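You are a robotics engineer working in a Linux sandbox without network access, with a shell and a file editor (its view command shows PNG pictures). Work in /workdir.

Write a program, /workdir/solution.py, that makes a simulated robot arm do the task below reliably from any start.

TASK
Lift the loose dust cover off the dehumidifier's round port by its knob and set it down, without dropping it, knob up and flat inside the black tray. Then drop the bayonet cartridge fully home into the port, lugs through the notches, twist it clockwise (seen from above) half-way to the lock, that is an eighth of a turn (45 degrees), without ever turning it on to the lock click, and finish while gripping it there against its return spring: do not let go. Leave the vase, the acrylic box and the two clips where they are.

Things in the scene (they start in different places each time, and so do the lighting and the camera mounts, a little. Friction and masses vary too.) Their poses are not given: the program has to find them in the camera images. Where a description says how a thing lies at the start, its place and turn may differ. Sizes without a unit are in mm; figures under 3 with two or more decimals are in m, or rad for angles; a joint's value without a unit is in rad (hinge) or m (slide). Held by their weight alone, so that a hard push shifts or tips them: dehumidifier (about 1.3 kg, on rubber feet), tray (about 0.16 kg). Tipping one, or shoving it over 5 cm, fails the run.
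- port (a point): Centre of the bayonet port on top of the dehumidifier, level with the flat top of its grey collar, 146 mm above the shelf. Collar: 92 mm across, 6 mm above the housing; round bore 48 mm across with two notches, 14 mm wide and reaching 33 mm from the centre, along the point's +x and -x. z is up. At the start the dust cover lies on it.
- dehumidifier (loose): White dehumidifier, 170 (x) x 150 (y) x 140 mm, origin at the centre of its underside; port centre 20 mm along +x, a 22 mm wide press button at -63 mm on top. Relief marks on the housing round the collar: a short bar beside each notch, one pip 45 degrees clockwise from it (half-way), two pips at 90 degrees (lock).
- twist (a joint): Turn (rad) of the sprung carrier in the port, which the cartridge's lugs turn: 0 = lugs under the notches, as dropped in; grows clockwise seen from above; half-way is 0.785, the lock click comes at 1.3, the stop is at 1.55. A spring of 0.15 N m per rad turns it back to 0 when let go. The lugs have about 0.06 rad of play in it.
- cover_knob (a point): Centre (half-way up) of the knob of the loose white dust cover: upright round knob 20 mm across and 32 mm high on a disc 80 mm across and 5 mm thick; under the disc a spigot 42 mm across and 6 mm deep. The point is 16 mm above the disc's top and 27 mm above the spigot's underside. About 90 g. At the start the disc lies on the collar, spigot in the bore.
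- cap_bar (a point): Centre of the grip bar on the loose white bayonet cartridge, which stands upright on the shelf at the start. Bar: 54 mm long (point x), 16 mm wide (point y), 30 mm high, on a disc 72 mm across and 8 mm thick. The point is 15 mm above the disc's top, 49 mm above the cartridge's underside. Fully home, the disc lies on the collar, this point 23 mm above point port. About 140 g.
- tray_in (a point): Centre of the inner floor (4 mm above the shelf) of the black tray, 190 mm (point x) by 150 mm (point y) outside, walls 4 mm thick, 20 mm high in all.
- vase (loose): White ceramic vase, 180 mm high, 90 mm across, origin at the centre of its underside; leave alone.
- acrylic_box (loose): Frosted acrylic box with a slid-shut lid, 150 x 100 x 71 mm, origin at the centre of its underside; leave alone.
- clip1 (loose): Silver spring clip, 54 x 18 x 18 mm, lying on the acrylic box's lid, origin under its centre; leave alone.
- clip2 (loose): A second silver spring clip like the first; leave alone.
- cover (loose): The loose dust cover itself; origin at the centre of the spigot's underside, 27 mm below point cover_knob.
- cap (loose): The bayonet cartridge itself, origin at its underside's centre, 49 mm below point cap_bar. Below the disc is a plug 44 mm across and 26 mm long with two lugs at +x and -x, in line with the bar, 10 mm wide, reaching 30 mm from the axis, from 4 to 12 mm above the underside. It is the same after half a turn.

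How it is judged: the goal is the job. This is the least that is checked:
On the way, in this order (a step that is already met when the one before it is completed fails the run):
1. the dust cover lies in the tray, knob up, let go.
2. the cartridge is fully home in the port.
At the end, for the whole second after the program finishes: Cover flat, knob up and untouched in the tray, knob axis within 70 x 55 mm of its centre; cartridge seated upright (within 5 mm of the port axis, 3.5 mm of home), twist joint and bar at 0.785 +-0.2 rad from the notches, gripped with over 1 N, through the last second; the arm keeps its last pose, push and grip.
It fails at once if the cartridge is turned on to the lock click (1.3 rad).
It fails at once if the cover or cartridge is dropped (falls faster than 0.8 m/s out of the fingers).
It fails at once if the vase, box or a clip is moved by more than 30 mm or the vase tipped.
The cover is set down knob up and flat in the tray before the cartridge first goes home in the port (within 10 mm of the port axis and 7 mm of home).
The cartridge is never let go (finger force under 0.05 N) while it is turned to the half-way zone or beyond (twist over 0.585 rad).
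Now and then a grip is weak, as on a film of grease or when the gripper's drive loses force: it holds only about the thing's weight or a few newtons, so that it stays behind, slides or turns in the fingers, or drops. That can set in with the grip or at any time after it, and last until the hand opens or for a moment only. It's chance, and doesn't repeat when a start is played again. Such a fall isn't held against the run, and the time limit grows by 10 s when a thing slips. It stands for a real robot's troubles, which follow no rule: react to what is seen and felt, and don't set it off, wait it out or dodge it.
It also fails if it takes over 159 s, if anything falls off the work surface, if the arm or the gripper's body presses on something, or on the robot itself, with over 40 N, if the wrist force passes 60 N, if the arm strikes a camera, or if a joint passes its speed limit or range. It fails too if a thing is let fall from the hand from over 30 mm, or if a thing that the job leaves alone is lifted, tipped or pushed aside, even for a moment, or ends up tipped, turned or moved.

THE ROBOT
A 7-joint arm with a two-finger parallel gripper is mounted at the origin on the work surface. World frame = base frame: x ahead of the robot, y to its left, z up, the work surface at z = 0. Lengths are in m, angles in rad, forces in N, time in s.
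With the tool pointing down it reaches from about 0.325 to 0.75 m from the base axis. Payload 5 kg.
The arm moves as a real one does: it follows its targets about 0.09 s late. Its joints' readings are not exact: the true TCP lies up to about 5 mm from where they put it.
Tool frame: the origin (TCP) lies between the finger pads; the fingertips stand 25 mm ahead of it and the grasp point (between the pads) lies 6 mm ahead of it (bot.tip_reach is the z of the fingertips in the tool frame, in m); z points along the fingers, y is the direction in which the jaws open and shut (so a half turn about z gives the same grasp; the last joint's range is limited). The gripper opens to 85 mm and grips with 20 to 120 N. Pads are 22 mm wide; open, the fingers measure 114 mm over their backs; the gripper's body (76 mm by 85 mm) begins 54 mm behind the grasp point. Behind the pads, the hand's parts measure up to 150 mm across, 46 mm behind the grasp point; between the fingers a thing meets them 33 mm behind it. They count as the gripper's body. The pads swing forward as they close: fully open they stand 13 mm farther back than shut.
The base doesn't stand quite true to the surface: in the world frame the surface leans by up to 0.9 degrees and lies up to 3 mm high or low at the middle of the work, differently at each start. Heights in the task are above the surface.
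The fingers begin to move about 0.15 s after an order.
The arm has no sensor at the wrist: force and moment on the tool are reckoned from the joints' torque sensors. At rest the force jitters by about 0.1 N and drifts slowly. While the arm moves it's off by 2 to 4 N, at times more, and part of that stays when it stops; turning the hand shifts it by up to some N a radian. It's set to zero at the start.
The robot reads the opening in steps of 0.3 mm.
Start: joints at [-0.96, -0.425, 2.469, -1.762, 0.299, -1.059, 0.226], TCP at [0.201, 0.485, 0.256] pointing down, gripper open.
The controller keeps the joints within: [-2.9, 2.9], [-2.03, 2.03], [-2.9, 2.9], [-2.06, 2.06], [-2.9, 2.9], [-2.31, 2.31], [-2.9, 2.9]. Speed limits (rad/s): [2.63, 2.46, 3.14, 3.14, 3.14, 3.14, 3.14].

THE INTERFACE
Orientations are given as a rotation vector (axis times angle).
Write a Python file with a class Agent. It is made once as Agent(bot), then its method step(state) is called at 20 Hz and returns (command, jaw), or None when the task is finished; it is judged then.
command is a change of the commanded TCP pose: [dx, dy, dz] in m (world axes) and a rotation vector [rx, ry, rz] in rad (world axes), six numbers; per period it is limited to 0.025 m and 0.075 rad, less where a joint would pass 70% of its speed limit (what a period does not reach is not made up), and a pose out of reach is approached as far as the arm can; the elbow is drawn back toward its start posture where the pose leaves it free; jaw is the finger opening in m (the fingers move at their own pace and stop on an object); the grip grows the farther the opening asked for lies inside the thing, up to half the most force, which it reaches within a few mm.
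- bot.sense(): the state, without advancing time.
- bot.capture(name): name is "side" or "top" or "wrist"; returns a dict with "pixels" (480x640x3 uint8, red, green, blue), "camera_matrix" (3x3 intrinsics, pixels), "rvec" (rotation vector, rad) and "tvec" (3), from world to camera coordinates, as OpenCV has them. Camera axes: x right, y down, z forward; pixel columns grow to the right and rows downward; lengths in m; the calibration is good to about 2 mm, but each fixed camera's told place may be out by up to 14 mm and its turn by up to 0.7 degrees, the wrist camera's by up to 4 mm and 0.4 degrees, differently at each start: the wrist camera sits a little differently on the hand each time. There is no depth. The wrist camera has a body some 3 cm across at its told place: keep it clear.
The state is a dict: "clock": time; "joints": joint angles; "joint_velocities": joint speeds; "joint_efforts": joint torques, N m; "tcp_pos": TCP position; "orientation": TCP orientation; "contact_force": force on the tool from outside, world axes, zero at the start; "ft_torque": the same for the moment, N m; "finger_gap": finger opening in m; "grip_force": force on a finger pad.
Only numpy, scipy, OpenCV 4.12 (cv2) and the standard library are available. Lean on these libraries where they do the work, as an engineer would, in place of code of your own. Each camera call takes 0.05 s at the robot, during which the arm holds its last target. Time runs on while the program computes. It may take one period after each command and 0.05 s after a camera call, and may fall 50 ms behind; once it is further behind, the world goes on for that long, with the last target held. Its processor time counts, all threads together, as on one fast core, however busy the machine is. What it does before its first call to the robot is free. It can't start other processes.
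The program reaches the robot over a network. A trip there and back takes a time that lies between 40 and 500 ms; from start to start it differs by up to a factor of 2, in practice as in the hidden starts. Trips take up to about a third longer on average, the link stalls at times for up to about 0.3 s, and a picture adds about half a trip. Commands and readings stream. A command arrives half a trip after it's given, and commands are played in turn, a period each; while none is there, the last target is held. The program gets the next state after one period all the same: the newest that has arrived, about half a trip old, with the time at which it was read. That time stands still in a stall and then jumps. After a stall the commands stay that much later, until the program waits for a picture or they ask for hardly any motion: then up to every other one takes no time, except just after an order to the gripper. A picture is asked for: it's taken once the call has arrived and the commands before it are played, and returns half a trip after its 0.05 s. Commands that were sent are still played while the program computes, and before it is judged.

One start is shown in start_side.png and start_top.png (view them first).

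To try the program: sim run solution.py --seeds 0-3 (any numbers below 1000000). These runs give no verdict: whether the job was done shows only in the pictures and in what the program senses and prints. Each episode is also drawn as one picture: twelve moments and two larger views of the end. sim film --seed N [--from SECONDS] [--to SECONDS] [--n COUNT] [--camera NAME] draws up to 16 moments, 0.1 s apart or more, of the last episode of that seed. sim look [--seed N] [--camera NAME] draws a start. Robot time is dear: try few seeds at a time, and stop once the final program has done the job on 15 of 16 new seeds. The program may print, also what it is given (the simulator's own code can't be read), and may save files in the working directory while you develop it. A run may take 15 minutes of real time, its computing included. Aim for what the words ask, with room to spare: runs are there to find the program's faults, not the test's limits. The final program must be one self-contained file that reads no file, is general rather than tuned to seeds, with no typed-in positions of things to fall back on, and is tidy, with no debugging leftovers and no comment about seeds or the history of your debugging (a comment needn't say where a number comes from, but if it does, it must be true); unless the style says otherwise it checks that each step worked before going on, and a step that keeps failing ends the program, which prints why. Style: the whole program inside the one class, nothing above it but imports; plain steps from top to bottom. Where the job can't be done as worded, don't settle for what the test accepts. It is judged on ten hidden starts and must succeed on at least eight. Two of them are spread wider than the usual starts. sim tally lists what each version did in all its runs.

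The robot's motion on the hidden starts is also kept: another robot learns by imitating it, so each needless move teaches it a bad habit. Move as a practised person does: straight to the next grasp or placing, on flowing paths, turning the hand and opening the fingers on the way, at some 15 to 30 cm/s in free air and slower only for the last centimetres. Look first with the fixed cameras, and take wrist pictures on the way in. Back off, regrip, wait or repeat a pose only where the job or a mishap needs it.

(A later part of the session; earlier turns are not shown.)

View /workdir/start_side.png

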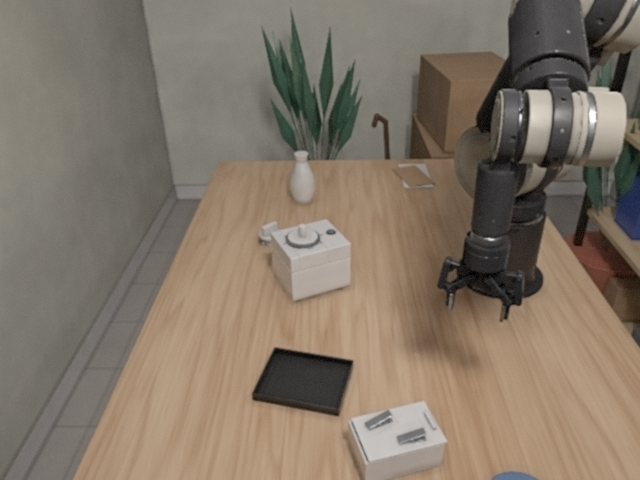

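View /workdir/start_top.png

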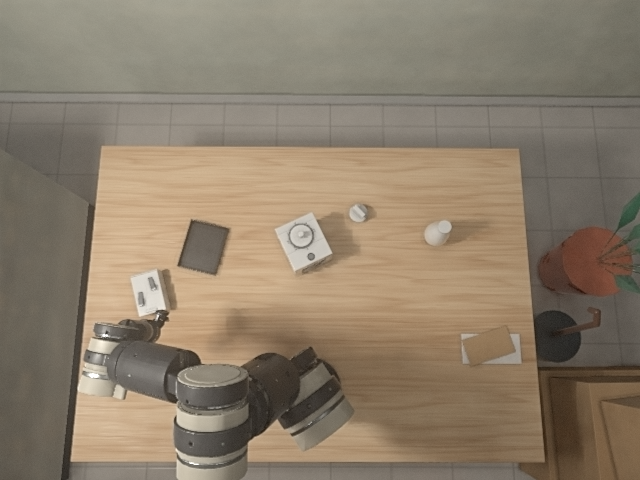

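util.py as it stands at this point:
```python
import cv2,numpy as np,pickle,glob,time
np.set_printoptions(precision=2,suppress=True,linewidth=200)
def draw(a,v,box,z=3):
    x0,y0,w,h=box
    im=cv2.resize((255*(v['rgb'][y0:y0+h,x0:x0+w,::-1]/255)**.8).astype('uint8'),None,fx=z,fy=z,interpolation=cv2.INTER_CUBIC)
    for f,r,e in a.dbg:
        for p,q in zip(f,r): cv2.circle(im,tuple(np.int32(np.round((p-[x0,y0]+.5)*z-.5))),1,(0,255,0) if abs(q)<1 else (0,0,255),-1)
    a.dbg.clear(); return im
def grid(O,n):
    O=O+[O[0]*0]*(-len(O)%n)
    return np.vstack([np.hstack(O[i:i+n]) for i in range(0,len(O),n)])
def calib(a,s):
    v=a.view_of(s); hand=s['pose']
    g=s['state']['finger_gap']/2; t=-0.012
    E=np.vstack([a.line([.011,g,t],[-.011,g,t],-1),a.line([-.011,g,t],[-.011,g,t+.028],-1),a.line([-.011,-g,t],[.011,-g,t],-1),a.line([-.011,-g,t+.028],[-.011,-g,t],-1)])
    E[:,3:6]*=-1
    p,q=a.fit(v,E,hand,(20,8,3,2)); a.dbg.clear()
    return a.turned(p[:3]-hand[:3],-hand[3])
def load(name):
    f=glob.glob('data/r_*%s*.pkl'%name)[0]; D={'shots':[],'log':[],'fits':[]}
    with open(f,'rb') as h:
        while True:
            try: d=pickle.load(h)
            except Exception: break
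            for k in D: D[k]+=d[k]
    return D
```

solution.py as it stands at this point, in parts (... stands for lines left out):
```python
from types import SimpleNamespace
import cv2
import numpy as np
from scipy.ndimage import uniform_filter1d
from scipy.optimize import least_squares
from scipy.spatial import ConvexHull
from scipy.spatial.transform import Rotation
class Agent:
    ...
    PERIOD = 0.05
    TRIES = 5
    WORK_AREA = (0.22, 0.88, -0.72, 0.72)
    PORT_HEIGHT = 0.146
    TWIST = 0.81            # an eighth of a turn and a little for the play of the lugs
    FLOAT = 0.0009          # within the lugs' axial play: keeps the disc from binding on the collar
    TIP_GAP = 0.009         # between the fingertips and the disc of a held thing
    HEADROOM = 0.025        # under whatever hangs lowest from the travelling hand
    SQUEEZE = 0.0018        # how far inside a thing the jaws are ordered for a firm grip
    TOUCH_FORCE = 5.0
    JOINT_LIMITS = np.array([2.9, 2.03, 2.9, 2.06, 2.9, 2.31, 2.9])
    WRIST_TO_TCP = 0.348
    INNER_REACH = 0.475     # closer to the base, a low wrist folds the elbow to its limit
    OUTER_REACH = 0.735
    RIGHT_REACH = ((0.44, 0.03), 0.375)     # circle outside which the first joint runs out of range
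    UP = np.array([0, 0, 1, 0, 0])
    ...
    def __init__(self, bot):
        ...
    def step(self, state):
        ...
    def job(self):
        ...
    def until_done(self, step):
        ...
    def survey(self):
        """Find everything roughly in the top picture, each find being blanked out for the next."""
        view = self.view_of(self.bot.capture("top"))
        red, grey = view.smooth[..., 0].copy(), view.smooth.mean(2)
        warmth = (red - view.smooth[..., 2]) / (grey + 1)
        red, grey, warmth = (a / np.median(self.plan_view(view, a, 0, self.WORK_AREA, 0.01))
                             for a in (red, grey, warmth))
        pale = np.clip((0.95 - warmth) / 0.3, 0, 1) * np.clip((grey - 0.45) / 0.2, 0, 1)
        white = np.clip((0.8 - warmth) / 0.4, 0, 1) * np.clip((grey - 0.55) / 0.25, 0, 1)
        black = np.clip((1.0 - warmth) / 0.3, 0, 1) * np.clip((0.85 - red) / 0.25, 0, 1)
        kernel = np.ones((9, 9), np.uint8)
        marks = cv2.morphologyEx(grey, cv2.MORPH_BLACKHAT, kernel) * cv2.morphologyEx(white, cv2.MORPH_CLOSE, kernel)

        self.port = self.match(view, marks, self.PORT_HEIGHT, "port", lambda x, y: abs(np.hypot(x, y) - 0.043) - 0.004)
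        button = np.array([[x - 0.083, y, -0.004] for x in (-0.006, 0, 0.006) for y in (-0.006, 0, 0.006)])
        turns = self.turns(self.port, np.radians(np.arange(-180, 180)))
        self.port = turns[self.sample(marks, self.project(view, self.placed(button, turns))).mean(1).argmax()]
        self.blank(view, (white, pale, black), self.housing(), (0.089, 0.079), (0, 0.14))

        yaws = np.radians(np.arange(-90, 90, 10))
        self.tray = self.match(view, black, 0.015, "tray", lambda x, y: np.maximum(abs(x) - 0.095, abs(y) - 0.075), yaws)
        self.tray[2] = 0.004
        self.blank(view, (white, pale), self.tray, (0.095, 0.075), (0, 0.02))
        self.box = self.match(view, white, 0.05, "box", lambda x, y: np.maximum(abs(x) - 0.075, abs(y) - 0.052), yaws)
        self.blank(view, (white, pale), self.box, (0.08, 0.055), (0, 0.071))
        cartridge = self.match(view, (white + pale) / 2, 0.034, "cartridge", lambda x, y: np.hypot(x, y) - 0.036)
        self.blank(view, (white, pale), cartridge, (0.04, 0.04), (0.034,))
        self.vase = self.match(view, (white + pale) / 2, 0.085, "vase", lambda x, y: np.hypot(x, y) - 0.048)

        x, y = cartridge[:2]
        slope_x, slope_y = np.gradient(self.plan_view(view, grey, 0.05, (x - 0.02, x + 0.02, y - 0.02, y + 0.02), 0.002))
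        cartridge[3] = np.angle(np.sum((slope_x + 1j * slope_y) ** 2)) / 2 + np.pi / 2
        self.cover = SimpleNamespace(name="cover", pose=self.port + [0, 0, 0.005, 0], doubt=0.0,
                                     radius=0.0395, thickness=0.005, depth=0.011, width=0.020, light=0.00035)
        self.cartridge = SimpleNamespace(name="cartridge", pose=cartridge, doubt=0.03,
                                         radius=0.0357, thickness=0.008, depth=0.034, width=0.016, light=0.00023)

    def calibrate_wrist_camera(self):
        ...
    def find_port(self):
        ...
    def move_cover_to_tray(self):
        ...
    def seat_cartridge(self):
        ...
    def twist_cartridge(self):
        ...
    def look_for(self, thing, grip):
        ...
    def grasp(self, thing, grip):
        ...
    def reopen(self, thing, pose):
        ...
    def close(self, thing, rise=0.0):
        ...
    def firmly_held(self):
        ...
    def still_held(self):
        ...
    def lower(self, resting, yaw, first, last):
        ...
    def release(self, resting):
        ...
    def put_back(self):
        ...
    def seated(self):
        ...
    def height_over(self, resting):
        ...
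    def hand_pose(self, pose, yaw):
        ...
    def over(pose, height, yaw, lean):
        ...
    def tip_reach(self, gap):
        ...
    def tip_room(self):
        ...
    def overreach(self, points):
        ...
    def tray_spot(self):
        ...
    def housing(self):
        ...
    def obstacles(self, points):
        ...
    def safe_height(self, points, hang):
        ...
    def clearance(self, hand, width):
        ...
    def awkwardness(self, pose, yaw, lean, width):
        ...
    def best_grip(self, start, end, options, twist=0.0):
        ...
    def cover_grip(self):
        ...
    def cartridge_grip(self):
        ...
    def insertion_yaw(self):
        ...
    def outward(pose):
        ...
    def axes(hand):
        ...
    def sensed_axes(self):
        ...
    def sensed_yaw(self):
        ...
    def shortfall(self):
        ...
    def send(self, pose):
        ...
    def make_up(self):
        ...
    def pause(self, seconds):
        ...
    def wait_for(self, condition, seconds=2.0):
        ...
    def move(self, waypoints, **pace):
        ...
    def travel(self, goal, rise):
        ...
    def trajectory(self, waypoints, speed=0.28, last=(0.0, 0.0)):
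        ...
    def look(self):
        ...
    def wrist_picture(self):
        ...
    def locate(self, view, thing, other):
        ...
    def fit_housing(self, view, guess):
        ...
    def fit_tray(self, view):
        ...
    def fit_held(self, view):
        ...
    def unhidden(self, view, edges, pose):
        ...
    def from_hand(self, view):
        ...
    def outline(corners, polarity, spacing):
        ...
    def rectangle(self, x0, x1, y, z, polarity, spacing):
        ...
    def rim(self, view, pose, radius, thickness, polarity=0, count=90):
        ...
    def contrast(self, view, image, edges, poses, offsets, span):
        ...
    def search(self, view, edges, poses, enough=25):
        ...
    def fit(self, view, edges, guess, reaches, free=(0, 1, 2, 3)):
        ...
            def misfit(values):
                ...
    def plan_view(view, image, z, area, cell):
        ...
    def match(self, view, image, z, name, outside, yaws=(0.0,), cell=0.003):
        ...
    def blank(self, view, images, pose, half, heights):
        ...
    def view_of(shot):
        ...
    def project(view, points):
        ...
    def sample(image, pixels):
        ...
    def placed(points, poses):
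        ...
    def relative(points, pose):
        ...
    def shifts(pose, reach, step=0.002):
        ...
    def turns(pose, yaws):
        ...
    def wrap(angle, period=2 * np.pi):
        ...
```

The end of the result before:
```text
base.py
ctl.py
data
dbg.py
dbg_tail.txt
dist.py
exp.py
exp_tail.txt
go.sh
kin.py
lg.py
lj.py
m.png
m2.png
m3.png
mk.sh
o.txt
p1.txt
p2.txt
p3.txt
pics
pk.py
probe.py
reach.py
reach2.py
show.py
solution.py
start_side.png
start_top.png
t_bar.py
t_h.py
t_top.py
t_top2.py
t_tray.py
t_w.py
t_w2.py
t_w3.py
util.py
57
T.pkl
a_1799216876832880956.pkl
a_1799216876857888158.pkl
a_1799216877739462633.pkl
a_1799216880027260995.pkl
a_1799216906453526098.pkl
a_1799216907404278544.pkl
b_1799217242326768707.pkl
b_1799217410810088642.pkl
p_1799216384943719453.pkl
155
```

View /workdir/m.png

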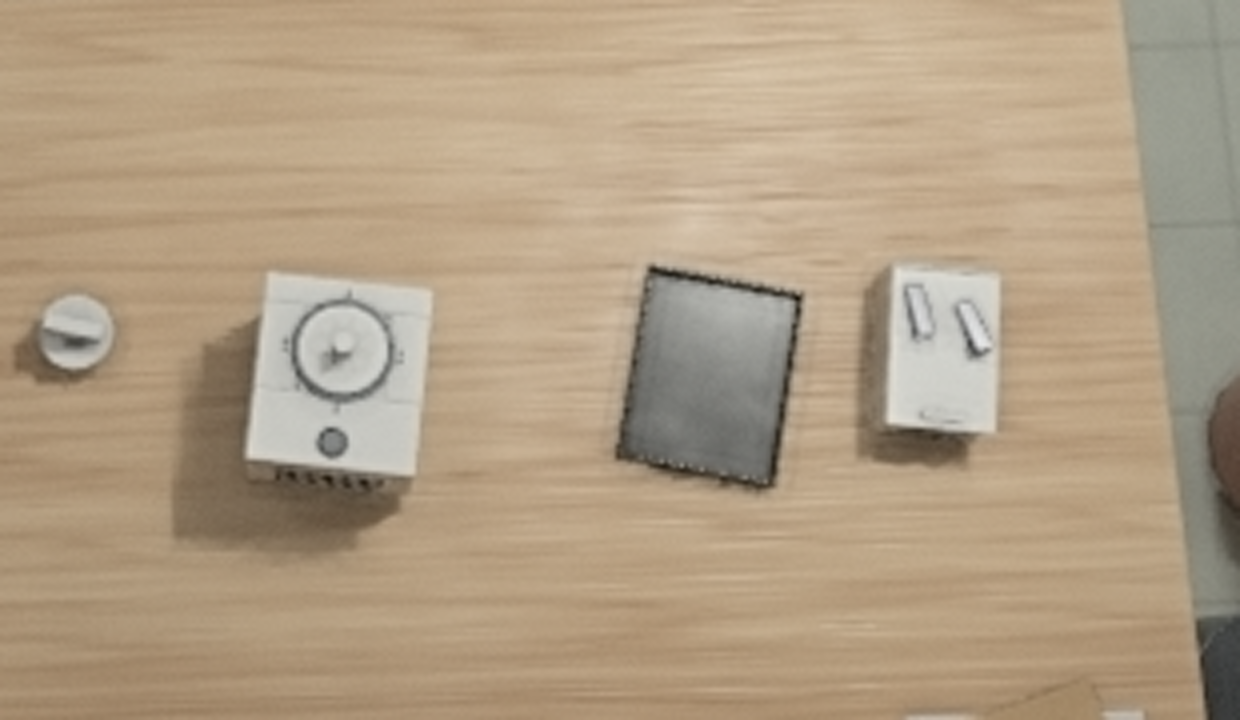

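```bash
cd /workdir && cat t_top2.py; cat t_tray.py; ls pics | grep look | head -5
```

```text
from util import *
from solution import Agent
d=pickle.load(open(sorted(glob.glob('data/p_*'))[0],'rb'))['top']
class B:
    def capture(s,n): return d
a=Agent(B())
mm=cv2.minMaxLoc; L=[]
def spy(x):
    r=mm(x); y=x.copy(); cv2.circle(y,r[3],25,-1,-1); L.append((r[1],y.max())); return r
cv2.minMaxLoc=spy
for i in range(8,56):
    im=cv2.imread(f'pics/look_{i}.png'); d['pixels']=im[...,::-1].copy(); L.clear()
    a.survey(); print(i-8,np.array([L[0],max(L[1:19]),max(L[19:37]),L[-2],L[-1]]).ravel(),a.vase[:2])
from util import *
from solution import *
a=Agent.__new__(Agent)
for f in sorted(glob.glob('data/r_*'))[4:]:
    D=load(f[7:-4])
    T=[x for x in D['fits'] if x[0]=='fit_tray'][-1]; H=[x for x in D['fits'] if x[0]=='fit_held' and x[1]==T[1]][0]
    r=[r for n,r,st in D['shots'] if abs(st['clock']-T[1])<.3][0]
    f0=[s['contact_force'][2] for s,p,j in D['log'] if s['clock']>T[1]][0]
    zt=[s['tcp_pos'][2] for s,p,j in D['log'] if s['clock']>T[1] and s['contact_force'][2]-f0>6][0]+H[6][2]-.011
    v=a.view_of(r); v.rot,v.eye=T[2:4]
    v.smooth=np.repeat(v.smooth[...,:1]-v.smooth[...,2:],3,2)*2
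    p,q=a.fit(v,T[4],T[5],(8,4,2))
    print(f[-11:-4],'old %.1f new %.1f q %.2f'%(1000*(T[6][2]-zt),1000*(p[2]-zt),q),p[:2]*1000)
look_1.png
look_10.png
look_100.png
look_101.png
look_102.png
```

```bash
cd /workdir && cp solution.py old.py && python3 - <<'E'
s=open('solution.py').read()
def rep(a,b):
    global s
    assert s.count(a)==1,a
    s=s.replace(a,b)
rep("""        black = np.clip((1.0 - warmth) / 0.3, 0, 1) * np.clip((0.85 - red) / 0.25, 0, 1)
""","""        black = np.clip((1.0 - warmth) / 0.3, 0, 1) * np.clip((0.85 - red) / 0.25, 0.5, 1)     # glare greys it
""")
open('solution.py','w').write(s)
E
cat > t_top3.py <<'E'
from util import *
import solution, old
d0=pickle.load(open(sorted(glob.glob('data/p_*'))[0],'rb'))['top']
S=[]
for f in sorted(glob.glob('pics/look_*.png')):
    im=cv2.imread(f)
    if im.shape[:2]==(480,640): S.append((f,{**d0,'pixels':im[...,::-1].copy()}))
for f in sorted(glob.glob('data/r_*')): S.append((f,load(f[7:-4])['shots'][0][1]))
class B:
    def capture(s,n): return d
mm=cv2.minMaxLoc; L=[]
def spy(x):
    r=mm(x); y=x.copy(); cv2.circle(y,r[3],25,-1,-1); L.append((r[1],y.max())); return r
cv2.minMaxLoc=spy
R=[]
for f,d in S:
    try:
        o=old.Agent(B()); o.survey(); L.clear(); a=solution.Agent(B()); a.survey()
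    except RuntimeError as e: print(f,e); continue
    T=np.array(L[1:19]); k=T[:,0].argmax(); R.append((T[k,0],T[:,1].max(),T[k,0]-T[(k+9)%18,0]))
    df=a.tray-o.tray; df[3]=a.wrap(df[3],np.pi)
    if np.linalg.norm(df[:2])>.007 or abs(df[3])>.1 or R[-1][2]<.08 or R[-1][0]-R[-1][1]<.25: print(f,df*1000,np.array(R[-1]))
R=np.array(R); print(len(R),R.min(0),R.max(0),np.median(R,0))
E
python3 t_top3.py
```

```text
Traceback (most recent call last):
  File "/workdir/t_top3.py", line 8, in <module>
    for f in sorted(glob.glob('data/r_*')): S.append((f,load(f[7:-4])['shots'][0][1]))
                                                        ~~~~~~~~~~~~~~~~~~~~~~^^^
IndexError: list index out of range
```

```bash
cd /workdir && sed -i "s/^for f in sorted(glob.glob('data\/r_\*')): S.append.*/for f in sorted(glob.glob('data\/r_*')): S+=[(f,x[1]) for x in load(f[7:-4])['shots'][:1] if x[0]=='top']/" t_top3.py && python3 t_top3.py
```

```text
pics/look_1.png [   9.     -3.      0.   -174.53] [0.36 0.29 0.03]
pics/look_103.png [-9.  3.  0.  0.] [0.81 0.41 0.26]
pics/look_108.png [  0.     0.     0.   174.53] [0.71 0.42 0.18]
pics/look_110.png [0. 3. 0. 0.] [0.69 0.45 0.16]
pics/look_114.png [0. 3. 0. 0.] [0.52 0.39 0.08]
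pics/look_115.png [  -3.      0.      0.   -174.53] [0.7  0.4  0.18]
pics/look_119.png [-9.  0.  0.  0.] [0.77 0.39 0.21]
pics/look_120.png [-9.  0.  0.  0.] [0.73 0.43 0.19]
pics/look_122.png [-12.   6.   0.   0.] [0.76 0.39 0.22]
pics/look_129.png [-6. -3.  0.  0.] [0.43 0.29 0.13]
pics/look_13.png [-9.  3.  0.  0.] [0.79 0.39 0.25]
pics/look_136.png [  -3.      0.      0.   -174.53] [0.7  0.45 0.16]
pics/look_139.png [-6. -6.  0.  0.] [0.76 0.34 0.23]
pics/look_141.png [-3.  9.  0.  0.] [0.77 0.39 0.27]
pics/look_144.png [ 3. -9.  0.  0.] [0.76 0.39 0.23]
pics/look_145.png [-3.  0.  0.  0.] [0.56 0.34 0.04]
pics/look_147.png [0. 0. 0. 0.] [0.67 0.45 0.14]
pics/look_149.png [  0.     0.     0.   174.53] [0.77 0.39 0.24]
pics/look_150.png [   0.      6.      0.   -174.53] [0.7  0.43 0.16]
pics/look_151.png [  0.     0.     0.   174.53] [0.76 0.39 0.21]
pics/look_152.png [-6. -6.  0.  0.] [0.75 0.39 0.23]
pics/look_155.png [-12.  -3.   0.   0.] [0.82 0.37 0.27]
pics/look_17.png [  -3.      0.      0.   -174.53] [0.76 0.38 0.23]
pics/look_2.png the port was not found in the top picture
pics/look_3.png [ -309.   -1158.       0.    1396.26] [0.37 0.32 0.06]
pics/look_33.png [-12.   3.   0.   0.] [0.78 0.38 0.25]
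pics/look_37.png [  0.     0.     0.   174.53] [0.71 0.43 0.16]
pics/look_4.png [  324.     669.       0.   -1221.73] [0.4  0.37 0.04]
pics/look_40.png [-9. -3.  0.  0.] [0.77 0.4  0.24]
pics/look_44.png [   0.      0.      0.   -174.53] [0.74 0.42 0.19]
pics/look_47.png [  0.     0.     0.   174.53] [0.49 0.4  0.1 ]
pics/look_48.png [  -3.      0.      0.   -174.53] [0.78 0.37 0.26]
pics/look_5.png [ 0. -3.  0.  0.] [0.43 0.39 0.08]
pics/look_51.png [0. 9. 0. 0.] [0.73 0.42 0.17]
pics/look_52.png [-9. -3.  0.  0.] [0.75 0.4  0.19]
pics/look_53.png [-9. -9.  0.  0.] [0.76 0.39 0.22]
pics/look_55.png [-9.  0.  0.  0.] [0.71 0.43 0.15]
pics/look_56.png [ -3.     0.     0.   174.53] [0.77 0.36 0.25]
pics/look_59.png [3. 3. 0. 0.] [0.67 0.45 0.15]
pics/look_6.png [ 12.     6.     0.   174.53] [0.37 0.3  0.07]
pics/look_60.png [-6.  3.  0.  0.] [0.7  0.45 0.2 ]
pics/look_64.png [-3.  0.  0.  0.] [0.68 0.45 0.11]
pics/look_65.png [  -3.      0.      0.   -174.53] [0.73 0.43 0.21]
pics/look_66.png [ 3. -3.  0.  0.] [0.67 0.43 0.15]
pics/look_68.png [-9. -3.  0.  0.] [0.73 0.41 0.16]
pics/look_7.png the port was not found in the top picture
pics/look_76.png [-6.  6.  0.  0.] [0.76 0.43 0.24]
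pics/look_78.png [-105.  237.    0.    0.] [0.32 0.27 0.01]
pics/look_81.png [-9. -3.  0.  0.] [0.77 0.39 0.23]
pics/look_83.png [-9.  6.  0.  0.] [0.75 0.39 0.2 ]
pics/look_84.png [0. 0. 0. 0.] [0.72 0.47 0.16]
pics/look_85.png [  0.     0.     0.   174.53] [0.74 0.42 0.19]
pics/look_87.png [  3.     0.     0.   174.53] [0.69 0.43 0.18]
pics/look_9.png [-9. -6.  0.  0.] [0.74 0.39 0.19]
pics/look_92.png [  -3.      0.      0.   -174.53] [0.74 0.43 0.2 ]
data/r_1799217863083193436.pkl [-12.   3.   0.   0.] [0.76 0.39 0.18]
data/r_1799217863511836223.pkl [-9. -6.  0.  0.] [0.74 0.39 0.19]
data/r_1799218081602711041.pkl [-9. -6.  0.  0.] [0.74 0.39 0.19]
data/r_1799218081613266081.pkl [-12.   3.   0.   0.] [0.76 0.39 0.18]
data/r_1799218267009613985.pkl [-9. -6.  0.  0.] [0.74 0.39 0.19]
data/r_1799218267010453706.pkl [-12.   3.   0.   0.] [0.76 0.39 0.18]
data/r_1799218394953778059.pkl [-12.   3.   0.   0.] [0.76 0.39 0.18]
data/r_1799218810855756137.pkl [-3.  0.  0.  0.] [0.45 0.4  0.08]
data/r_1799218874399339632.pkl [-6. -9.  0.  0.] [0.76 0.38 0.22]
data/r_1799220189561934241.pkl [-6. -9.  0.  0.] [0.76 0.38 0.22]
data/r_1799220380643608264.pkl [-6. -9.  0.  0.] [0.76 0.38 0.22]
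data/r_1799220381324557272.pkl [  -3.      0.      0.   -174.53] [0.73 0.43 0.2 ]
data/r_1799220986759408961.pkl [  -3.      0.      0.   -174.53] [0.69 0.39 0.17]
data/r_1799220987682831773.pkl [  -6.     -6.      0.   -174.53] [0.76 0.4  0.21]
data/r_1799220996022437985.pkl [ -3.     0.     0.   174.53] [0.75 0.42 0.17]
data/r_1799221241999035679.pkl [-9.  0.  0.  0.] [0.78 0.38 0.26]
data/r_1799221242349267798.pkl [0. 0. 0. 0.] [0.62 0.38 0.13]
data/r_1799221655253853830.pkl [ -9.     0.     0.   174.53] [0.76 0.37 0.23]
data/r_1799221655272982317.pkl [6. 3. 0. 0.] [0.34 0.29 0.03]
197 [0.32 0.27 0.01] [0.83 0.47 0.28] [0.75 0.4  0.21]
```

```bash
cd /workdir && cp old.py solution.py && cat > t_top4.py <<'E'
from util import *
import solution
d0=pickle.load(open(sorted(glob.glob('data/p_*'))[0],'rb'))['top']
S=[{**d0,'pixels':cv2.imread(f'pics/look_{i}.png')[...,::-1].copy()} for i in (78,145,47,129,114,110)]+[load('272982317')['shots'][0][1]]
a=solution.Agent(None); O=[]
for d in S:
    view=a.view_of(d)
    red, grey = view.smooth[..., 0].copy(), view.smooth.mean(2)
    warmth = (red - view.smooth[..., 2]) / (grey + 1)
    red, grey, warmth = (x / np.median(a.plan_view(view, x, 0, a.WORK_AREA, 0.01)) for x in (red, grey, warmth))
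    bh=cv2.morphologyEx(grey, cv2.MORPH_BLACKHAT, np.ones((9,9),np.uint8))
    P=lambda x:a.plan_view(view,x,.015,a.WORK_AREA,.003)
    g=lambda x:np.repeat(np.clip(P(x)*170,0,255).astype('uint8')[...,None],3,2)
    O+=[P(d['pixels'][...,::-1].copy()),g(red),g(warmth),g(bh*3)]
cv2.imwrite('m.png',grid(O,4))
E
python3 t_top4.py
```

View /workdir/m.png

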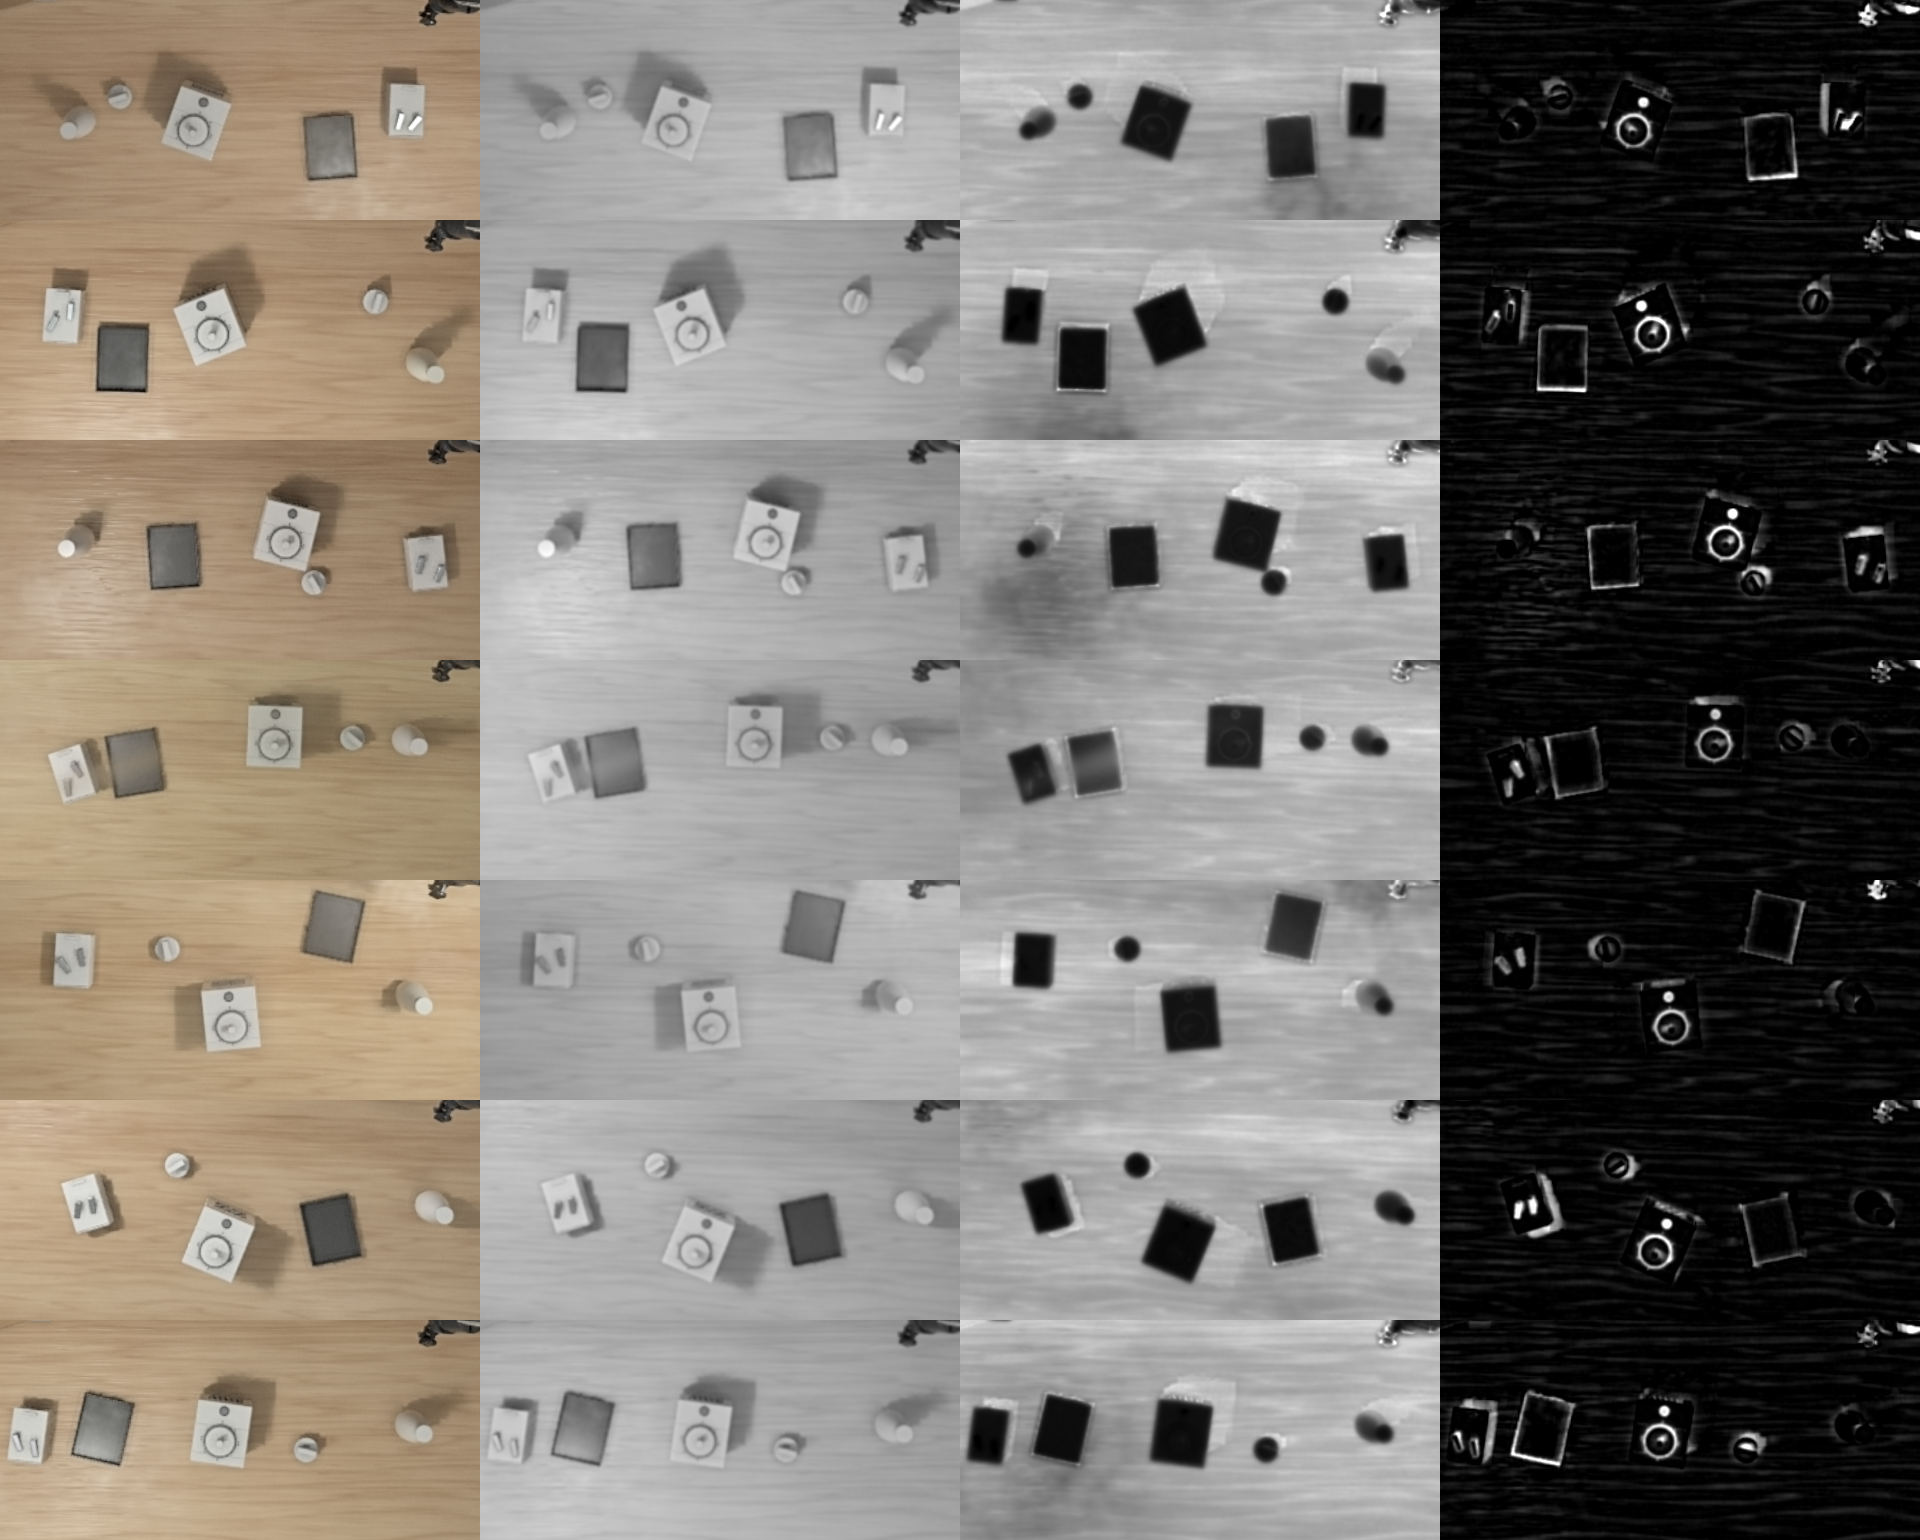

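```bash
cd /workdir && python3 - <<'E'
s=open('solution.py').read()
def rep(a,b):
    global s
    assert s.count(a)==1,a
    s=s.replace(a,b)
rep("""        red, grey = view.smooth[..., 0].copy(), view.smooth.mean(2)
        warmth = (red - view.smooth[..., 2]) / (grey + 1)
        red, grey, warmth = (a / np.median(self.plan_view(view, a, 0, self.WORK_AREA, 0.01))
                             for a in (red, grey, warmth))
""","""        grey = view.smooth.mean(2)
        warmth = (view.smooth[..., 0] - view.smooth[..., 2]) / (grey + 1)
        grey, warmth = (a / np.median(self.plan_view(view, a, 0, self.WORK_AREA, 0.01)) for a in (grey, warmth))
""")
rep("""        black = np.clip((1.0 - warmth) / 0.3, 0, 1) * np.clip((0.85 - red) / 0.25, 0, 1)
        kernel = np.ones((9, 9), np.uint8)
        marks = cv2.morphologyEx(grey, cv2.MORPH_BLACKHAT, kernel) * cv2.morphologyEx(white, cv2.MORPH_CLOSE, kernel)
""","""        kernel = np.ones((9, 9), np.uint8)
        dark_lines = cv2.morphologyEx(grey, cv2.MORPH_BLACKHAT, kernel)
        marks = dark_lines * cv2.morphologyEx(white, cv2.MORPH_CLOSE, kernel)
        rims = np.clip(dark_lines / grey / 0.25, 0, 1)
""")
rep("(white, pale, black)","(white, pale, rims)")
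rep("""        yaws = np.radians(np.arange(-90, 90, 10))
        self.tray = self.match(view, black, 0.015, "tray", lambda x, y: np.maximum(abs(x) - 0.095, abs(y) - 0.075), yaws)
""","""        yaws = np.radians(np.arange(-90, 90, 5))
        self.tray = self.match(view, rims, 0.015, "tray",
                               lambda x, y: abs(np.maximum(abs(x) - 0.092, abs(y) - 0.072)) - 0.004, yaws)
""")
open('solution.py','w').write(s)
E
sed -i 's/L\[1:19\]/L[1:37]/; s/(k+9)%18/(k+18)%36/; s/>.007 or abs(df\[3\])>.1 /> .012 or abs(df[3])>.2 /' t_top3.py; python3 t_top3.py
```

```text
pics/look_1.png [   27.     -54.       0.   -1221.73] [0.29 0.21 0.1 ]
pics/look_10.png [  18.     21.      0.   1483.53] [0.28 0.22 0.06]
pics/look_100.png [3. 3. 0. 0.] [0.3  0.21 0.04]
pics/look_101.png [-3.    0.    0.   87.27] [0.45 0.23 0.16]
pics/look_102.png [-3.    0.    0.   87.27] [0.35 0.21 0.07]
pics/look_103.png [  0.     3.     0.   -87.27] [0.26 0.25 0.01]
pics/look_105.png [  0.     3.     0.   -87.27] [0.31 0.21 0.03]
pics/look_106.png [3. 0. 0. 0.] [0.4  0.23 0.11]
pics/look_108.png [ 0.   -3.    0.   87.27] [0.35 0.23 0.04]
pics/look_109.png [   18.     21.      0.  -1570.8] [0.27 0.22 0.02]
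pics/look_11.png [  18.    -30.      0.   1483.53] [0.28 0.27 0.04]
pics/look_110.png [-3.    6.    0.   87.27] [0.34 0.26 0.03]
pics/look_111.png [  6.     3.     0.   -87.27] [0.41 0.24 0.13]
pics/look_112.png [0. 3. 0. 0.] [0.48 0.26 0.17]
pics/look_113.png [   6.    -30.      0.   1483.53] [0.33 0.22 0.11]
pics/look_115.png [  24.     18.      0.   1483.53] [0.26 0.21 0.03]
pics/look_116.png [  6.    -3.     0.   -87.27] [0.33 0.27 0.05]
pics/look_117.png [  21.     27.      0.   1483.53] [0.26 0.22 0.01]
pics/look_118.png [   18.    -24.      0.  -1570.8] [0.32 0.24 0.07]
pics/look_119.png [ 0.    0.    0.   87.27] [0.29 0.24 0.02]
pics/look_12.png [  21.    -21.      0.   1483.53] [0.26 0.18 0.09]
pics/look_120.png [   21.    -15.      0.  -1570.8] [0.27 0.2  0.03]
pics/look_121.png [ 0.    0.    0.   87.27] [0.28 0.15 0.06]
pics/look_122.png [    9.     24.      0.  -1570.8] [0.29 0.23 0.02]
pics/look_123.png [0. 3. 0. 0.] [0.41 0.26 0.11]
pics/look_124.png [  -21.     21.      0.  -1570.8] [0.3 0.2 0. ]
pics/look_125.png [ -84.   -819.      0.   1396.26] [0.26 0.17 0.03]
pics/look_126.png [3. 6. 0. 0.] [0.3  0.19 0.01]
pics/look_127.png [0. 0. 0. 0.] [0.4  0.19 0.1 ]
pics/look_128.png [  3.     0.     0.   -87.27] [0.3  0.21 0.  ]
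pics/look_13.png [    9.    -27.      0.  -1570.8] [0.29 0.2  0.04]
pics/look_130.png [-6.   -3.    0.   87.27] [0.31 0.22 0.03]
pics/look_131.png [    9.     27.      0.  -1570.8] [0.28 0.21 0.02]
pics/look_132.png [6. 3. 0. 0.] [0.35 0.26 0.06]
pics/look_133.png [ 0.   -3.    0.   87.27] [0.28 0.23 0.03]
pics/look_134.png [    9.     30.      0.  -1570.8] [0.3  0.22 0.01]
pics/look_135.png [0. 0. 0. 0.] [0.32 0.22 0.03]
pics/look_136.png [  0.     0.     0.   -87.27] [0.4  0.19 0.12]
pics/look_137.png [ 0.    3.    0.   87.27] [0.36 0.22 0.07]
pics/look_138.png [6. 0. 0. 0.] [0.48 0.24 0.15]
pics/look_139.png [  15.    -30.      0.   1483.53] [0.25 0.22 0.  ]
pics/look_14.png [0. 0. 0. 0.] [0.35 0.19 0.07]
pics/look_140.png [-3.    3.    0.   87.27] [0.33 0.2  0.05]
pics/look_141.png [  0.     3.     0.   -87.27] [0.35 0.23 0.09]
pics/look_142.png [ 99.   276.     0.    87.27] [0.23 0.17 0.06]
pics/look_144.png [-3.  0.  0.  0.] [0.31 0.21 0.  ]
pics/look_146.png [    9.     27.      0.  -1570.8] [0.3  0.21 0.04]
pics/look_148.png [-3.  3.  0.  0.] [0.32 0.23 0.03]
pics/look_149.png [-3.    3.    0.   87.27] [0.34 0.23 0.06]
pics/look_15.png [-6.  0.  0.  0.] [0.46 0.27 0.16]
pics/look_150.png [  0.     6.     0.   -87.27] [0.28 0.2  0.02]
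pics/look_151.png [    3.     -27.       0.   -1483.53] [0.29 0.26 0.03]
pics/look_152.png [-3.  0.  0.  0.] [0.31 0.23 0.01]
pics/look_153.png [ -6.     0.     0.   -87.27] [0.3  0.25 0.04]
pics/look_154.png [  168.  -222.     0. -1309.] [0.29 0.22 0.07]
pics/look_155.png [-6.  3.  0.  0.] [0.41 0.23 0.08]
pics/look_16.png [3. 0. 0. 0.] [0.3  0.21 0.02]
pics/look_17.png [   9.    -30.      0.   1483.53] [0.31 0.23 0.06]
pics/look_18.png [   12.     -24.       0.   -1483.53] [0.24 0.15 0.03]
pics/look_19.png [    9.    -21.      0.  -1570.8] [0.28 0.22 0.05]
pics/look_2.png the port was not found in the top picture
pics/look_20.png [3. 0. 0. 0.] [0.52 0.28 0.21]
pics/look_22.png [  0.     0.     0.   -87.27] [0.38 0.22 0.09]
pics/look_23.png [0. 6. 0. 0.] [0.31 0.2  0.01]
pics/look_24.png [   9.     30.      0.   1483.53] [0.3  0.25 0.03]
pics/look_25.png [ 0. -3.  0.  0.] [0.31 0.23 0.04]
pics/look_26.png [  18.    -21.      0.   1483.53] [0.26 0.19 0.07]
pics/look_27.png [ -6.     3.     0.   -87.27] [0.31 0.23 0.02]
pics/look_28.png [  9.   780.     0.   174.53] [0.29 0.25 0.1 ]
pics/look_29.png [ 0.    0.    0.   87.27] [0.32 0.23 0.  ]
pics/look_3.png [ -279.   -1212.       0.     -87.27] [0.25 0.19 0.05]
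pics/look_31.png [-3.  0.  0.  0.] [0.36 0.22 0.07]
pics/look_32.png [   6.    -24.      0.   1483.53] [0.27 0.2  0.06]
pics/look_33.png [-6.   -3.    0.   87.27] [0.34 0.22 0.04]
pics/look_34.png [  99.   -681.      0.    349.07] [0.24 0.19 0.04]
pics/look_35.png [6. 0. 0. 0.] [0.36 0.21 0.07]
pics/look_36.png [   9.     27.      0.   1483.53] [0.31 0.24 0.03]
pics/look_37.png [ 0.   -3.    0.   87.27] [0.36 0.22 0.06]
pics/look_38.png [  3.     0.     0.   -87.27] [0.4  0.29 0.07]
pics/look_39.png [   -9.    -30.      0.  -1570.8] [0.26 0.19 0.06]
pics/look_4.png [  -54.     525.       0.   -1221.73] [0.24 0.2  0.04]
pics/look_40.png [ 0.   -3.    0.   87.27] [0.29 0.27 0.  ]
pics/look_41.png [  6.     0.     0.   -87.27] [0.45 0.25 0.15]
pics/look_42.png [-3.    0.    0.   87.27] [0.34 0.23 0.02]
pics/look_43.png [0. 0. 0. 0.] [0.36 0.27 0.09]
pics/look_44.png [  3.     0.     0.   -87.27] [0.28 0.2  0.03]
pics/look_45.png [  21.    -27.      0.   1483.53] [0.29 0.22 0.06]
pics/look_46.png [  6.     3.     0.   -87.27] [0.44 0.22 0.14]
pics/look_48.png [   9.    -30.      0.   1483.53] [0.29 0.22 0.01]
pics/look_49.png [ 6. -3.  0.  0.] [0.39 0.18 0.11]
pics/look_5.png [  84.     -6.      0.   -610.87] [0.21 0.19 0.04]
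pics/look_50.png [-6.  0.  0.  0.] [0.49 0.25 0.18]
pics/look_51.png [-3.  3.  0.  0.] [0.36 0.21 0.07]
pics/look_52.png [   15.     24.      0.  -1570.8] [0.27 0.23 0.02]
pics/look_53.png [0. 0. 0. 0.] [0.32 0.25 0.03]
pics/look_54.png [  -15.    -24.      0.  -1570.8] [0.31 0.25 0.05]
pics/look_55.png [-3. -3.  0.  0.] [0.42 0.2  0.16]
pics/look_56.png the vase was not found in the top picture
pics/look_57.png [-3.    0.    0.   87.27] [0.48 0.27 0.19]
pics/look_58.png [   21.      21.       0.   -1483.53] [0.29 0.2  0.02]
pics/look_59.png [ 0. -3.  0.  0.] [0.27 0.19 0.02]
pics/look_6.png [183.   606.     0.   -87.27] [0.22 0.21 0.03]
pics/look_60.png the vase was not found in the top picture
pics/look_62.png [   9.    -30.      0.   1483.53] [0.28 0.18 0.04]
pics/look_63.png [  -12.     27.      0.  -1570.8] [0.32 0.21 0.09]
pics/look_64.png [0. 0. 0. 0.] [0.41 0.32 0.09]
pics/look_65.png the vase was not found in the top picture
pics/look_67.png [0. 3. 0. 0.] [0.3  0.2  0.04]
pics/look_68.png [-3.  0.  0.  0.] [0.32 0.19 0.07]
pics/look_69.png [  18.    -27.      0.   1483.53] [0.23 0.2  0.04]
pics/look_7.png the port was not found in the top picture
pics/look_71.png [0. 0. 0. 0.] [0.36 0.28 0.05]
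pics/look_72.png [ 0. -3.  0.  0.] [0.44 0.22 0.17]
pics/look_73.png [-3.    0.    0.   87.27] [0.44 0.23 0.15]
pics/look_74.png [-3.  0.  0.  0.] [0.41 0.23 0.11]
pics/look_76.png [-3.  3.  0.  0.] [0.34 0.23 0.05]
pics/look_77.png [   18.      24.       0.   -1483.53] [0.26 0.21 0.02]
pics/look_8.png [ 0.    0.    0.   87.27] [0.39 0.23 0.09]
pics/look_80.png [  9.     0.     0.   -87.27] [0.31 0.22 0.05]
pics/look_81.png [-3. -9.  0.  0.] [0.26 0.19 0.01]
pics/look_82.png [ -3.     3.     0.   -87.27] [0.3  0.22 0.02]
pics/look_83.png [-6.  3.  0.  0.] [0.29 0.18 0.05]
pics/look_84.png [ 3.   -3.    0.   87.27] [0.37 0.22 0.07]
pics/look_85.png [    9.      27.       0.   -1483.53] [0.28 0.19 0.03]
pics/look_86.png [  15.    -27.      0.   1483.53] [0.29 0.23 0.04]
pics/look_87.png [ 6.    0.    0.   87.27] [0.29 0.22 0.  ]
pics/look_89.png [   21.     -18.       0.   -1483.53] [0.29 0.22 0.01]
pics/look_9.png [   15.    -27.      0.  -1570.8] [0.28 0.22 0.04]
pics/look_90.png [   18.      24.       0.   -1483.53] [0.3  0.23 0.03]
pics/look_91.png [   12.    -24.      0.  -1570.8] [0.28 0.26 0.01]
pics/look_92.png [0. 0. 0. 0.] [0.31 0.19 0.04]
pics/look_93.png [-3.  0.  0.  0.] [0.29 0.26 0.  ]
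pics/look_94.png [    9.    -30.      0.  -1570.8] [0.28 0.18 0.02]
pics/look_95.png [  3.     3.     0.   -87.27] [0.34 0.23 0.04]
pics/look_96.png [  15.     27.      0.   1483.53] [0.26 0.22 0.04]
pics/look_97.png [ 0.    0.    0.   87.27] [0.33 0.24 0.05]
pics/look_98.png [-3. -6.  0.  0.] [0.35 0.25 0.06]
pics/look_99.png [6. 3. 0. 0.] [0.41 0.21 0.12]
data/r_1799217862646125392.pkl [-3.    0.    0.   87.27] [0.33 0.23 0.03]
data/r_1799217862700478559.pkl [  9. -12.   0.   0.] [0.31 0.29 0.03]
data/r_1799217863083193436.pkl [    6.    -33.      0.  -1570.8] [0.28 0.21 0.04]
data/r_1799217863511836223.pkl [   15.    -27.      0.  -1570.8] [0.28 0.22 0.04]
data/r_1799218081602711041.pkl [   15.    -27.      0.  -1570.8] [0.28 0.22 0.04]
data/r_1799218081613266081.pkl [    6.    -33.      0.  -1570.8] [0.28 0.21 0.04]
data/r_1799218081643605647.pkl [  9. -12.   0.   0.] [0.31 0.29 0.03]
data/r_1799218082117086493.pkl [-3.    0.    0.   87.27] [0.33 0.23 0.03]
data/r_1799218267009613985.pkl [   15.    -27.      0.  -1570.8] [0.28 0.22 0.04]
data/r_1799218267010453706.pkl [    6.    -33.      0.  -1570.8] [0.28 0.21 0.04]
data/r_1799218267073816021.pkl [  9. -12.   0.   0.] [0.31 0.29 0.03]
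data/r_1799218267212863074.pkl [-3.    0.    0.   87.27] [0.33 0.23 0.03]
data/r_1799218394953778059.pkl [    6.    -33.      0.  -1570.8] [0.28 0.21 0.04]
data/r_1799218660636969509.pkl [ 0.   -3.    0.   87.27] [0.26 0.21 0.  ]
data/r_1799218874399339632.pkl [   21.    -21.      0.  -1570.8] [0.29 0.26 0.02]
data/r_1799218942776705208.pkl [  -15.    -24.      0.  -1570.8] [0.31 0.25 0.04]
data/r_1799220189528258261.pkl [0. 0. 0. 0.] [0.4  0.22 0.1 ]
data/r_1799220189528863702.pkl [ 0.   -3.    0.   87.27] [0.26 0.21 0.  ]
data/r_1799220189561934241.pkl [   21.    -21.      0.  -1570.8] [0.29 0.26 0.02]
data/r_1799220189827023604.pkl [   18.      24.       0.   -1483.53] [0.29 0.24 0.04]
data/r_1799220380643608264.pkl [   21.    -21.      0.  -1570.8] [0.29 0.26 0.02]
data/r_1799220380644482355.pkl [0. 0. 0. 0.] [0.4  0.22 0.1 ]
data/r_1799220380692237117.pkl [   18.      24.       0.   -1483.53] [0.29 0.24 0.04]
data/r_1799220381324557272.pkl [ -3.     0.     0.   -87.27] [0.29 0.19 0.02]
data/r_1799220737205743502.pkl [   12.    -30.      0.  -1570.8] [0.28 0.2  0.04]
data/r_1799220934137667868.pkl [   12.     -30.       0.   -1396.26] [0.29 0.22 0.05]
data/r_1799220934138195698.pkl [   15.      27.       0.   -1483.53] [0.27 0.2  0.07]
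data/r_1799220934188449433.pkl [0. 6. 0. 0.] [0.38 0.21 0.09]
data/r_1799220934253257410.pkl [0. 0. 0. 0.] [0.38 0.19 0.1 ]
data/r_1799220986759408961.pkl [ -3.     0.     0.   -87.27] [0.45 0.21 0.14]
data/r_1799220987682831773.pkl [  3.     0.     0.   -87.27] [0.26 0.21 0.02]
data/r_1799220988643505408.pkl [  -63.     144.       0.   -1483.53] [0.25 0.23 0.  ]
data/r_1799220996022437985.pkl [-6.    0.    0.   87.27] [0.43 0.26 0.17]
data/r_1799221241900970763.pkl [ 0. -3.  0.  0.] [0.41 0.23 0.09]
data/r_1799221241999035679.pkl [-3. -6.  0.  0.] [0.32 0.19 0.05]
data/r_1799221242058447642.pkl [ 3.    0.    0.   87.27] [0.3  0.28 0.02]
data/r_1799221655242403190.pkl [ 0.    3.    0.   87.27] [0.46 0.25 0.17]
data/r_1799221655253853830.pkl [   15.     -27.       0.   -1483.53] [0.25 0.21 0.  ]
data/r_1799221655272982317.pkl [  24.     -9.      0.   1483.53] [0.69 0.25 0.36]
data/r_1799221771109302736.pkl [-3.  0.  0.  0.] [0.38 0.23 0.09]
194 [0.21 0.15 0.  ] [0.69 0.32 0.36] [0.31 0.22 0.05]
```

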